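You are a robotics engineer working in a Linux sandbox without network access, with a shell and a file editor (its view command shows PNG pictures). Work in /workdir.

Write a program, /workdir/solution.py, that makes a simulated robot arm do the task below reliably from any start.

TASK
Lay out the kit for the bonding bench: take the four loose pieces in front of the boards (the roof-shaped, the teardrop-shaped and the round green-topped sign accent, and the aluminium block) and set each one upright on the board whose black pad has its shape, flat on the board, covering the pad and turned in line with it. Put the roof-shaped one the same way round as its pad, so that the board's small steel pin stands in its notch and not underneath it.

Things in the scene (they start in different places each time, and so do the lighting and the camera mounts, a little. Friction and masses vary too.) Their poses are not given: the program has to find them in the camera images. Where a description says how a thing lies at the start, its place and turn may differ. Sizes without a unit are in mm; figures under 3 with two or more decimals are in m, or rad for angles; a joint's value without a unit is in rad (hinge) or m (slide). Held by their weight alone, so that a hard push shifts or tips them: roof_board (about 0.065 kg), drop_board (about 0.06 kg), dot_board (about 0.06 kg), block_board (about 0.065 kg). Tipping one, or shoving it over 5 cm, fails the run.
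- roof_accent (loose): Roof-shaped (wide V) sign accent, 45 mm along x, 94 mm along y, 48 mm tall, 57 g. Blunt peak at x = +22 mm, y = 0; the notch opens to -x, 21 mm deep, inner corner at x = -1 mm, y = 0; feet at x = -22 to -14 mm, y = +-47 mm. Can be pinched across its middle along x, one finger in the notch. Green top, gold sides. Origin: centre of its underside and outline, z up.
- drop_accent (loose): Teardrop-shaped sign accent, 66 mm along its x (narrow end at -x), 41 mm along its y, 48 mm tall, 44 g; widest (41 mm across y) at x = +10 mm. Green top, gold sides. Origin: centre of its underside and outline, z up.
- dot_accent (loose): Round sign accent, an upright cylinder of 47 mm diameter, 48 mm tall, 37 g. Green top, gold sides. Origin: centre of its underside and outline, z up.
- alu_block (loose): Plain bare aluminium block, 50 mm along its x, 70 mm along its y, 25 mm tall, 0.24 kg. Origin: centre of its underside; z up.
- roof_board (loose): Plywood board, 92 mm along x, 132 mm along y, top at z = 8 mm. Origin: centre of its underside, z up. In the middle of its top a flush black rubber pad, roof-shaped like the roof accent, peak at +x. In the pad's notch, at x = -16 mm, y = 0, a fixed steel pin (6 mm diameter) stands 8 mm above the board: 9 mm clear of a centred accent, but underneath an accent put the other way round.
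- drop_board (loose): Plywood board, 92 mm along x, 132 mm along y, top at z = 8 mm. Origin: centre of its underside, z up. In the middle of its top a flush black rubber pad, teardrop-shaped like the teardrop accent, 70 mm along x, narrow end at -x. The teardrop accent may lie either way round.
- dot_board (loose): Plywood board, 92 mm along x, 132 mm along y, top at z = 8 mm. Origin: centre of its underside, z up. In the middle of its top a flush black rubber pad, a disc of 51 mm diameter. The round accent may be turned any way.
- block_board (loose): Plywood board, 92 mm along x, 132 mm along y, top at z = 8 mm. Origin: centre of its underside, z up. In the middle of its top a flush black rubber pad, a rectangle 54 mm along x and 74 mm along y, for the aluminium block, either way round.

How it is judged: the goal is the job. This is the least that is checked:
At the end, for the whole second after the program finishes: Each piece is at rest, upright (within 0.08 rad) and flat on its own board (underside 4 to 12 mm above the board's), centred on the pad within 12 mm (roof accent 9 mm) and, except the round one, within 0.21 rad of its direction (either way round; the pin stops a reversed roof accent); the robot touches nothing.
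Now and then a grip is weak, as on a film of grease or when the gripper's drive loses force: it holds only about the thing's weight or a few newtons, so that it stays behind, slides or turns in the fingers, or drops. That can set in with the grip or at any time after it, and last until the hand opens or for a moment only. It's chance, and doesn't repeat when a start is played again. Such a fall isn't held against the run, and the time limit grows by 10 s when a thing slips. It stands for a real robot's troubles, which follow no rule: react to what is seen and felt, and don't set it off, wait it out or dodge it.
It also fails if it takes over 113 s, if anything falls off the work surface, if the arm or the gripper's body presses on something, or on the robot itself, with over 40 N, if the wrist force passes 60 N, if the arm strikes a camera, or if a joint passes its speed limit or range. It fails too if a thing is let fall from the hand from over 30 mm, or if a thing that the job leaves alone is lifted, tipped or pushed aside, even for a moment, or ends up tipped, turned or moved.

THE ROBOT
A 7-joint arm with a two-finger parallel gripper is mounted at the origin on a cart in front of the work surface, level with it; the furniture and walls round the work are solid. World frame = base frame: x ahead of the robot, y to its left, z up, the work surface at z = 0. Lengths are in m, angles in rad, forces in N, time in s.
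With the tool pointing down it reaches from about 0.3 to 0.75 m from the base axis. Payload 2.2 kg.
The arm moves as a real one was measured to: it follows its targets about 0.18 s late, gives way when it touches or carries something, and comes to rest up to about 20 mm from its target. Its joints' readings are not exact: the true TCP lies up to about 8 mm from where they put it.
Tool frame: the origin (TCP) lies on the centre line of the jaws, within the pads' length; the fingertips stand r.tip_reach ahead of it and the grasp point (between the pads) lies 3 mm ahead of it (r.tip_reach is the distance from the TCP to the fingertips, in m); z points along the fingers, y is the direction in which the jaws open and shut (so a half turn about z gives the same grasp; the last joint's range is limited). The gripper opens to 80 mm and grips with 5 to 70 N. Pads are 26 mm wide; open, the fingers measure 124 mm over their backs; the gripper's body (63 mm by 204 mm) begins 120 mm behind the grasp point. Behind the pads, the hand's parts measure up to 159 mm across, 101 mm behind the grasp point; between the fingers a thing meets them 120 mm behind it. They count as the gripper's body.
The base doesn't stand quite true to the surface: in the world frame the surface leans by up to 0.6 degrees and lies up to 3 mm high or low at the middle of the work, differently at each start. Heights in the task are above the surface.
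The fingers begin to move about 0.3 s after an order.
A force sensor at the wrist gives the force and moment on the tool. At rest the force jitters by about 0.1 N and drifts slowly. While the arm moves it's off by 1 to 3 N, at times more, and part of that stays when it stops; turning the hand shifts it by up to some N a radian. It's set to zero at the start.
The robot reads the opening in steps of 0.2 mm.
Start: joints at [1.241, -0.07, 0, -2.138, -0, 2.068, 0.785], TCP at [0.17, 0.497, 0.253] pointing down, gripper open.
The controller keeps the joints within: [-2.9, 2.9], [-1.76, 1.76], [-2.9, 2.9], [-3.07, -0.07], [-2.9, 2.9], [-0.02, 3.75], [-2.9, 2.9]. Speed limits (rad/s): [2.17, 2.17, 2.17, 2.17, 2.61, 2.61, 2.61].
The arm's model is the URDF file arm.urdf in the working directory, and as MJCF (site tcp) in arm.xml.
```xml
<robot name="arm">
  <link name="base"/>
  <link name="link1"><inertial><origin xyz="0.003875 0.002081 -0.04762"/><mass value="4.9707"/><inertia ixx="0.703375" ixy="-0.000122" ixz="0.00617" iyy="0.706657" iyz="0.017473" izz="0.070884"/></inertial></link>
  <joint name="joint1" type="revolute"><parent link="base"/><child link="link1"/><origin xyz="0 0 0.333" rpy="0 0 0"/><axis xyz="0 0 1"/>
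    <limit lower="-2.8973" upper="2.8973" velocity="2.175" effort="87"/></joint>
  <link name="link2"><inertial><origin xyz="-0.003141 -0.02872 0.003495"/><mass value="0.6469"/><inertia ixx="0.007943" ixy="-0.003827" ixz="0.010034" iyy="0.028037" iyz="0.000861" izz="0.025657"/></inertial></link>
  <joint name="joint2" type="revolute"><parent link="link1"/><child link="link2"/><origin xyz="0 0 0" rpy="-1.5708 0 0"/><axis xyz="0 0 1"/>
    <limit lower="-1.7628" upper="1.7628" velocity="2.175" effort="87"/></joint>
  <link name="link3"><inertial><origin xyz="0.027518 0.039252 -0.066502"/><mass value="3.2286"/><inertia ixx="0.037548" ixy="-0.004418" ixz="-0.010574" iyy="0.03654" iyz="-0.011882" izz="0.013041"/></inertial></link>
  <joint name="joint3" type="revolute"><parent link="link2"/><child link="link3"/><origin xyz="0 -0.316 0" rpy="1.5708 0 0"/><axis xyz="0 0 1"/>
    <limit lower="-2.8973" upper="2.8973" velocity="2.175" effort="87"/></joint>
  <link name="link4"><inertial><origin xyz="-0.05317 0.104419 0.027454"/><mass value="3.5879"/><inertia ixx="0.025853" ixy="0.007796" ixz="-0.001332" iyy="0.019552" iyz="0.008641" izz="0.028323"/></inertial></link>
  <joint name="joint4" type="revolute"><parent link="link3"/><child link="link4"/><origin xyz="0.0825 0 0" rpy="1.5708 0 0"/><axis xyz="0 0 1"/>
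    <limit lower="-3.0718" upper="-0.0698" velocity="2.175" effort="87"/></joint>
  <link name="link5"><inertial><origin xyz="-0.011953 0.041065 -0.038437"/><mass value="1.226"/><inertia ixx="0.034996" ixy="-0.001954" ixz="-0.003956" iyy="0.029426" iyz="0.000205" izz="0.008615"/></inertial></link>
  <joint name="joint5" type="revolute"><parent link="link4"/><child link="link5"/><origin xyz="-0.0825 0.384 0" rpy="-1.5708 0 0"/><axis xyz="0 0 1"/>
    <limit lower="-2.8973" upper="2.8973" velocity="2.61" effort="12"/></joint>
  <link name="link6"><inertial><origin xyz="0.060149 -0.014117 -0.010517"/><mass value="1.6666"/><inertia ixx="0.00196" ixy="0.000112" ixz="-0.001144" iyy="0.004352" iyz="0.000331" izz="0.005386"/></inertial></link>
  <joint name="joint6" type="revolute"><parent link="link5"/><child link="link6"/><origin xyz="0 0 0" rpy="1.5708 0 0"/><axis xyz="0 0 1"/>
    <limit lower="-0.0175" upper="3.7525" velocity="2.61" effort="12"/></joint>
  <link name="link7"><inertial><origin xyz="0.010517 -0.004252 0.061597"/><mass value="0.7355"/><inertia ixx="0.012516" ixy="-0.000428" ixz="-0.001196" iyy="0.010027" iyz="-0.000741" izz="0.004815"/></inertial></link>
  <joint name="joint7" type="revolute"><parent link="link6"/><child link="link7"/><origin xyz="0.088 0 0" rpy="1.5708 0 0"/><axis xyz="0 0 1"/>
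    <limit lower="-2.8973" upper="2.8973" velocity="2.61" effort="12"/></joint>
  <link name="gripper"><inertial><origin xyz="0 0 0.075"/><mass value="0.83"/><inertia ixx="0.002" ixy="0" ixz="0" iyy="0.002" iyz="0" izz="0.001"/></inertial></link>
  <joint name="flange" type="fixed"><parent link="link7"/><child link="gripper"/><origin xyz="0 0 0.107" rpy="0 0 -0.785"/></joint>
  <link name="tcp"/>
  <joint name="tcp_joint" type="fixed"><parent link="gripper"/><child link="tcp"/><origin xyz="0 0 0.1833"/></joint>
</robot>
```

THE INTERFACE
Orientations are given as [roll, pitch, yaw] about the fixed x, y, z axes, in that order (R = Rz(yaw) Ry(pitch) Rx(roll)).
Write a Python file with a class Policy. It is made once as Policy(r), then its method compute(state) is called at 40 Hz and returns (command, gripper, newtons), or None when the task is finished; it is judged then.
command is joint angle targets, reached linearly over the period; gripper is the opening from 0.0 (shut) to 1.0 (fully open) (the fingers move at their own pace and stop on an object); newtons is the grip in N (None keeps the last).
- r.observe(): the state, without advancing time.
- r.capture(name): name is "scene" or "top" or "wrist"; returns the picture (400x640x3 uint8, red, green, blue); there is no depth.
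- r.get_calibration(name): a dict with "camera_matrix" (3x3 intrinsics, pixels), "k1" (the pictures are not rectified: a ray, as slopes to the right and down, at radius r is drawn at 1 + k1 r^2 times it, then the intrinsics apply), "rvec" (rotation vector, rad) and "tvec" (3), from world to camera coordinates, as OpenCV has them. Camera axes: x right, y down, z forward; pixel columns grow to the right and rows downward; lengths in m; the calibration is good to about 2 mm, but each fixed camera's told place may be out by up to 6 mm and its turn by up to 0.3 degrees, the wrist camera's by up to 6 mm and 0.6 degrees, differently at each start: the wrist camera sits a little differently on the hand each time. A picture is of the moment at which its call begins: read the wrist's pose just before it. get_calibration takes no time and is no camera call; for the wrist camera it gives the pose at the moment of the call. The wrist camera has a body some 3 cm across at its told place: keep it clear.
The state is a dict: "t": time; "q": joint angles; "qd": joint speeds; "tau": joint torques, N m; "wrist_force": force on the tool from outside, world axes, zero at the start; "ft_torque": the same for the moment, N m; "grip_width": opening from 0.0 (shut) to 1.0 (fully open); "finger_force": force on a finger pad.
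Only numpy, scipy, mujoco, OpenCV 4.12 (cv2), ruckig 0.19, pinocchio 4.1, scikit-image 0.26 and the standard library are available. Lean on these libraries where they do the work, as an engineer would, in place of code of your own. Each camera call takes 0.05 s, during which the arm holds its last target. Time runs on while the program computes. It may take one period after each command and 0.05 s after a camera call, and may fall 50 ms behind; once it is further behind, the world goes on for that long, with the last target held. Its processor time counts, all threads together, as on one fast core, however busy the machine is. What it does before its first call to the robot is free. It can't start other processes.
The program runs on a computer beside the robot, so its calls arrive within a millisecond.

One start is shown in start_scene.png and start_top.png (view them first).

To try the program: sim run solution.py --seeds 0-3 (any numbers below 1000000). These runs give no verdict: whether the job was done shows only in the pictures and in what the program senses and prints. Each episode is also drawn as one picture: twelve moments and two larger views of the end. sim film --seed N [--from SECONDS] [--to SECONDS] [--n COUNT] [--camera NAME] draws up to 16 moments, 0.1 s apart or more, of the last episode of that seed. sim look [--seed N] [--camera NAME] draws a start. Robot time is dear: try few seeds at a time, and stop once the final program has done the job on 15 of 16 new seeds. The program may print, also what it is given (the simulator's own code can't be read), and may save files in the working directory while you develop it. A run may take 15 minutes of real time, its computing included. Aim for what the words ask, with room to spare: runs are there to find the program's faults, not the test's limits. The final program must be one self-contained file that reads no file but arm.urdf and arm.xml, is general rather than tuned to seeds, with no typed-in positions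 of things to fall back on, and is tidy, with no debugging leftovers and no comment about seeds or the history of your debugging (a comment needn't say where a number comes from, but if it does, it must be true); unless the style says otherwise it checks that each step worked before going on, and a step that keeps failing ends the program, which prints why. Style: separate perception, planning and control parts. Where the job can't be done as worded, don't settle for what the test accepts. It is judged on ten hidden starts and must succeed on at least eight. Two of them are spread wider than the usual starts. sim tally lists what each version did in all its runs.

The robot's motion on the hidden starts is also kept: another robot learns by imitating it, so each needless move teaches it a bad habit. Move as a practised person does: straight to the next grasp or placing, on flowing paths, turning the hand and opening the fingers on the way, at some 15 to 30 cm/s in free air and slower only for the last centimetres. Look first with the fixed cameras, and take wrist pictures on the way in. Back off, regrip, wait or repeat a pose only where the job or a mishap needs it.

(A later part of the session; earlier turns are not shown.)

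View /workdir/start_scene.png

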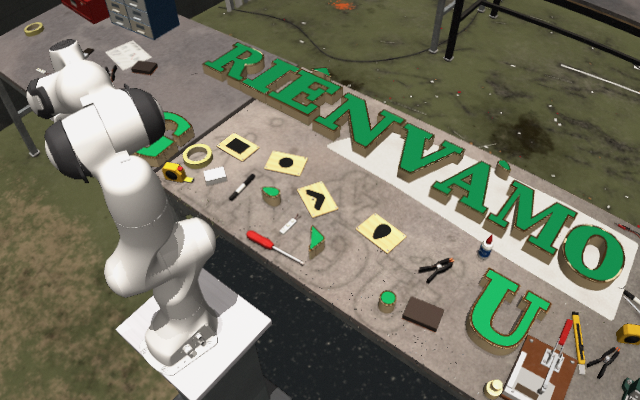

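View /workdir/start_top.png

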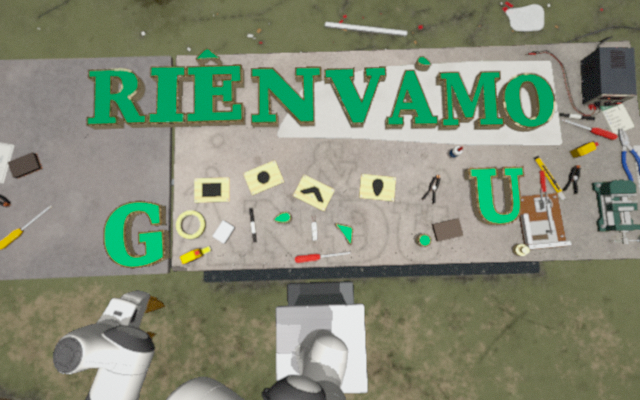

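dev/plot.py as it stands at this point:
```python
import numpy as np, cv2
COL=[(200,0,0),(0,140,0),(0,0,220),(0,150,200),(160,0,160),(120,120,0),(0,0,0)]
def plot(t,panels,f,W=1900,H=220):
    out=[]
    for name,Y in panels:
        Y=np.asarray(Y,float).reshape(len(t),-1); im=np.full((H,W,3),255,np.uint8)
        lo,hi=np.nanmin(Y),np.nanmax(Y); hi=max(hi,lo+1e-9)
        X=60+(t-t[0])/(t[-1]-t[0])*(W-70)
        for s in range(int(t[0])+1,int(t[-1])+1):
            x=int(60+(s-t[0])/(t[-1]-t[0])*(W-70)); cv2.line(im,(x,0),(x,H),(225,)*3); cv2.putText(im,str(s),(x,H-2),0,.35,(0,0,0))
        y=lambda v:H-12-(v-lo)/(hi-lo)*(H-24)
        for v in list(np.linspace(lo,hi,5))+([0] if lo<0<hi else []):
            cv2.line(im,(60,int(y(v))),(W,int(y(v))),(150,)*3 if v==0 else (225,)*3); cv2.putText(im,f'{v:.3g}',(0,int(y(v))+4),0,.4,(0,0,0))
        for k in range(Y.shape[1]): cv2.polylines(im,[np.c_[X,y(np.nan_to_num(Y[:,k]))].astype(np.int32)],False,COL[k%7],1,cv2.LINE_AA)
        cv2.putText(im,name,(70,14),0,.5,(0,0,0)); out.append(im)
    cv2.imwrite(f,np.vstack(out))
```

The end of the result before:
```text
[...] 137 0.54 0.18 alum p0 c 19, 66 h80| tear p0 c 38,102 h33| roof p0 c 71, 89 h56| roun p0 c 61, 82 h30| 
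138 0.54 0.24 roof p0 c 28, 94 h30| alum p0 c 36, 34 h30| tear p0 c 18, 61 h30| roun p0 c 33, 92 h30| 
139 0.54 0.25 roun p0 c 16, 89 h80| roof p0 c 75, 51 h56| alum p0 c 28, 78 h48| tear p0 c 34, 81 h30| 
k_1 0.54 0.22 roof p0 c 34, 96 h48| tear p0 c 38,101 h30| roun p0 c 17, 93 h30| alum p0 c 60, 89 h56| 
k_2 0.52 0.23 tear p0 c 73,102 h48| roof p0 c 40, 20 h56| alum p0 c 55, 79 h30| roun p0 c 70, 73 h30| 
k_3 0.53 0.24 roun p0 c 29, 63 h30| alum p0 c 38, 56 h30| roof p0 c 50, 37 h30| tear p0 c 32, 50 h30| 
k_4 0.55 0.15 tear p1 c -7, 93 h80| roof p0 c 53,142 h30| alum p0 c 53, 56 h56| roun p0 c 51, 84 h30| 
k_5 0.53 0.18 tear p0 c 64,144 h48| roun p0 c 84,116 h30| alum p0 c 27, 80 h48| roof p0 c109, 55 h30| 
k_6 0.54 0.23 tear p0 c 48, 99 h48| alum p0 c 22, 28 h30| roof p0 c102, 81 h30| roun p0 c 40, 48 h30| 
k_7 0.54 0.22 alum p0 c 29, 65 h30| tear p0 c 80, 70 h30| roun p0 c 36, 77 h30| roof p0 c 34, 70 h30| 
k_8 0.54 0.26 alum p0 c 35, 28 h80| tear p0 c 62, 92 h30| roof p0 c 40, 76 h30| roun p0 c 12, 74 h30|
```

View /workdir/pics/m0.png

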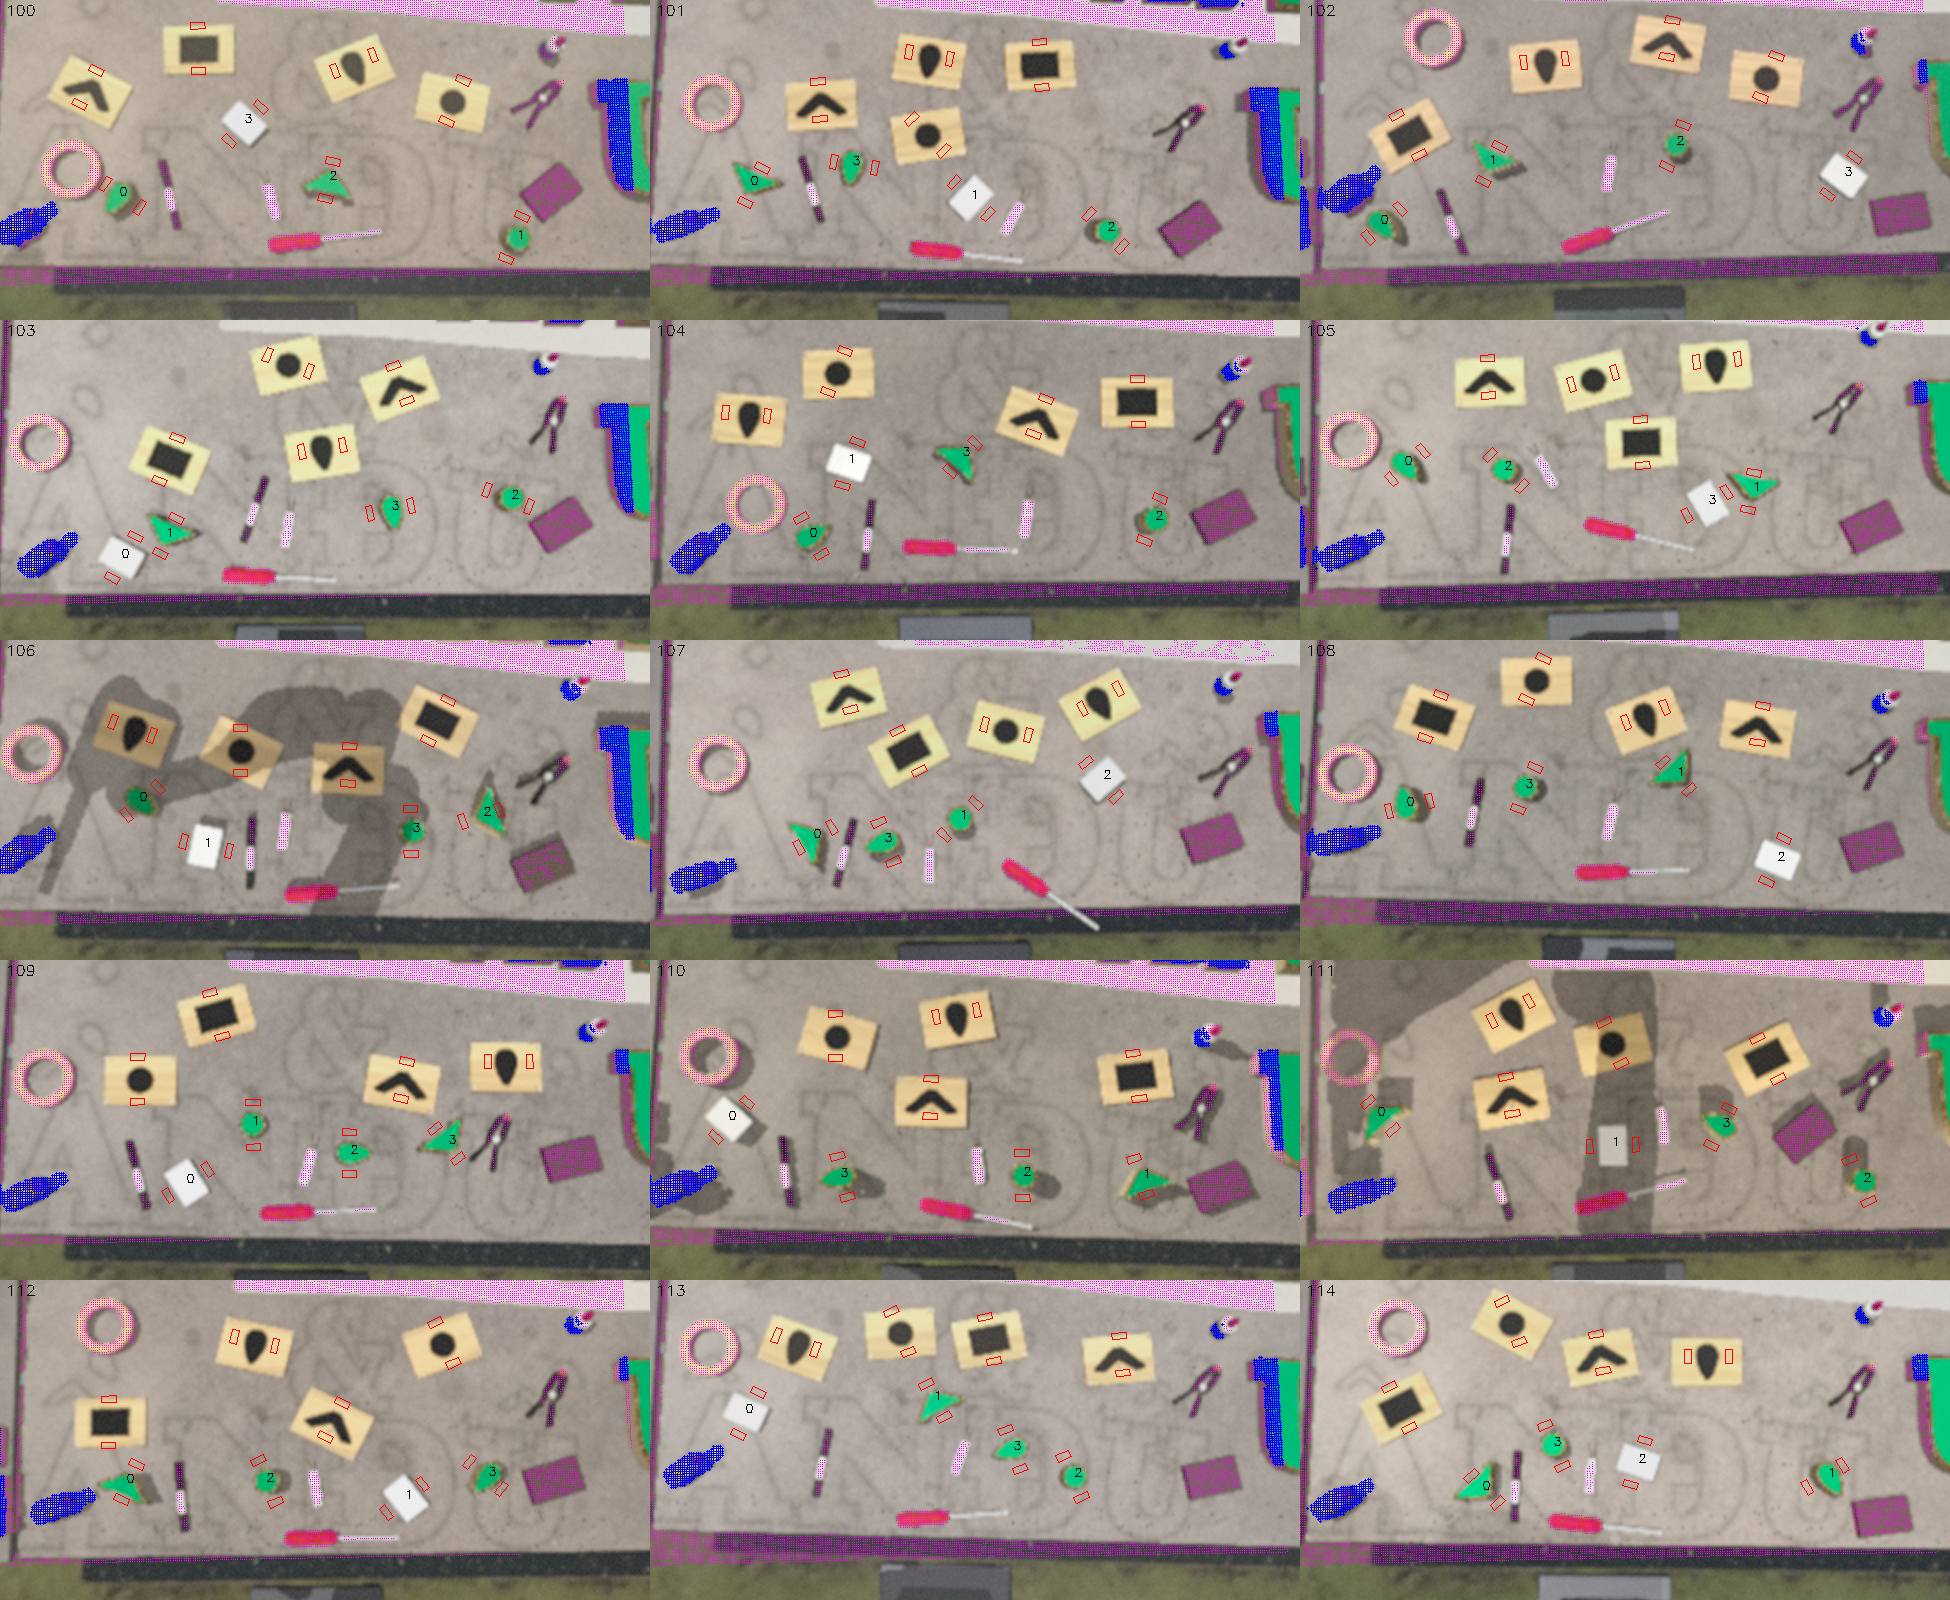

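```bash
cd /workdir; cat > dev/show.py <<'E'
import sys,pickle,glob,numpy as np,cv2; sys.path.insert(0,'dev')
from plot import plot
np.set_printoptions(precision=1,suppress=True,linewidth=190)
f=sys.argv[1]; f=sorted(glob.glob('data/run_*'))[int(f)] if len(f)<5 else f
a,b=(float(sys.argv[2]),float(sys.argv[3])) if len(sys.argv)>2 else (0,999)
log,pics,fits=pickle.load(open(f,'rb')); log=[l for l in log if a<=l['t']<=b]
A=lambda k:np.array([l[k] for l in log]); t=A('t'); P=A('tcp')[:,:3,3]
V=np.gradient(P,t,axis=0)
plot(t,[('z',P[:,2]),('speed xy,z',np.c_[np.hypot(V[:,0],V[:,1]),V[:,2]]),('err',(P-A('ref')[:,:3])*1e3),('qd',A('qd')),('F',A('wrist_force')),('grip',np.c_[A('g')*1e3,A('grip_width')*80,A('finger_force')]),('cpu',np.minimum(A('cpu'),.1))],'pics/p.png',H=190)
ims=[]
for n,p in enumerate(pics):
    if not a<=p['st']['t']<=b or (p['cam']!='wrist'): continue
    im=p['im'][...,::-1].copy(); s=f"{p['st']['t']:.1f} "
    for m,px,seen,ag,pose,name,fr in fits:
        if m==n:
            for u in np.rint(px).astype(int):
                if 0<=u[0]<640 and 0<=u[1]<400: im[u[1],u[0]]=(255,0,255) if ag>.65 else (0,0,255)
            h=np.linalg.inv(p['tcp'])@pose; inh=fr[4]>.01
            s+=f"{name[0] if name else '?'} s{seen:.2f} a{ag:.2f} {(h if inh else pose)[:3,3]*1e3} y{np.arctan2(pose[1,0],pose[0,0]):.3f}"+(f" HELD p{np.arctan2(-h[0,2],-h[2,2]):.3f}" if inh else '')+' | '
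    print(s)
    ims.append(cv2.putText(im[60:360,130:510].copy(),s[:4],(5,18),0,.6,(0,0,255),2))
ims+=[ims[0]*0]*(-len(ims)%5)
cv2.imwrite('pics/w.png',np.vstack([np.hstack(ims[i:i+5]) for i in range(0,min(len(ims),30),5)]))
E
sim run dev/traced.py --seeds 1; python3 dev/show.py -1
```

View /workdir/pics/w.png

View /workdir/pics/p.png

```text
seed 1: ran (30.97 s, 0.52 s of it while the program computed)
  peaks (forces smoothed over 0.04 s; joint_speed as a share of its limit): {'wrist_N': 5.08, 'joint_speed': 0.53}
  printed:
    /workdir/data/run_1799223614917.pkl
    mount [-1.2 -4.1 -1.2] 3
    roof  True 1 [ 1.2 -1.9  1.3] -0.001 | teard True 1 [ 2.8 -0.5  2.6] -0.012 | round True 1 [ 1.4 -0.3  1.2] 0.0 | alumi True 1 [ 1.8 -0.8  2.7] 0.001 | 
seed 1 drawn, picture: /workdir/pics/film_4_1.png
1 run
1.8 roof s1.00 a1.00 [524.6 360.5  -2.5] y1.418 | 
2.4 roof s1.00 a1.00 [523.  362.3  -5.3] y1.417 | 
3.9 roof s0.51 a1.00 [-3.2  6.4 39. ] y1.413 HELD p-0.014 | 
6.4 roof s0.51 a1.00 [-3.2  6.3 39.1] y0.584 HELD p-0.013 | Broof s0.98 a0.90 [ 562.6 -337.3   -4.5] y0.426 | 
6.9 roof s0.51 a1.00 [-3.   6.3 39.2] y0.441 HELD p-0.009 | Broof s0.45 a0.96 [ 563.6 -336.3   -6.6] y0.430 | 
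8.7 roof s1.00 a0.99 [ 564.7 -337.7    4.1] y0.425 | Broof s0.33 a1.00 [ 563.5 -335.8   -5.2] y0.423 | 
9.6 
10.0 tear s1.00 a1.00 [ 365.4 -254.4   -0.3] y-1.572 | 
12.7 tear s0.71 a1.00 [-10.7  -0.   40.7] y-1.566 HELD p-0.023 | 
14.2 tear s0.71 a1.00 [-10.8  -0.1  40.9] y-0.422 HELD p-0.025 | Btear s0.97 a0.83 [666.   47.2  -6.1] y-0.116 | 
14.9 tear s0.71 a1.00 [-10.8  -0.1  41. ] y-0.111 HELD p-0.024 | Btear s0.45 a0.97 [663.5  47.5  -5.6] y-0.120 | 
16.6 tear s1.00 a1.00 [666.4  47.3   5.2] y-0.107 | Btear s0.36 a1.00 [663.6  47.8  -5.4] y-0.119 | 
17.4 roun s1.00 a1.00 [481.6  69.2  -4.4] y-0.094 | Broun s0.95 a0.89 [ 652.4 -122.    -2.5] y0.014 | 
18.0 roun s1.00 a1.00 [483.2  67.9  -3.4] y-0.136 | 
19.5 roun s0.69 a1.00 [-1.7 -0.3 38.7] y-0.123 HELD p-0.002 | 
20.4 roun s0.70 a1.00 [-1.9 -0.3 39. ] y-0.127 HELD p-0.005 | Broun s1.00 a0.94 [ 654.3 -121.5   -4.5] y0.012 | 
20.8 roun s0.69 a1.00 [-1.6 -0.3 38.8] y-0.129 HELD p-0.001 | Broun s0.56 a0.99 [ 654.5 -119.6   -5.3] y0.008 | 
22.6 roun s1.00 a1.00 [ 656.1 -119.9    3.7] y-0.100 | Broun s0.46 a1.00 [ 654.7 -119.7   -5.4] y0.008 | 
23.2 alum s0.61 a1.00 [ 488.5 -103.9   -1.4] y0.954 | 
23.9 alum s1.00 a1.00 [ 488.4 -105.7   -0.7] y0.956 | 
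25.4 alum s0.60 a1.00 [-0.6  0.1 27.5] y0.954 HELD p-0.005 | 
26.8 alum s0.59 a0.77 [-0.7  0.1 27.8] y0.213 HELD p-0.009 | 
27.3 alum s0.60 a0.67 [-0.7  0.2 28.2] y-0.038 HELD p-0.009 | Balum s0.42 a0.97 [687.5 221.9  -5. ] y-0.070 | 
29.0 alum s1.00 a1.00 [688.5 221.9   5.7] y-0.073 | Balum s0.39 a0.97 [686.7 222.7  -5.1] y-0.072 | 
29.6
```

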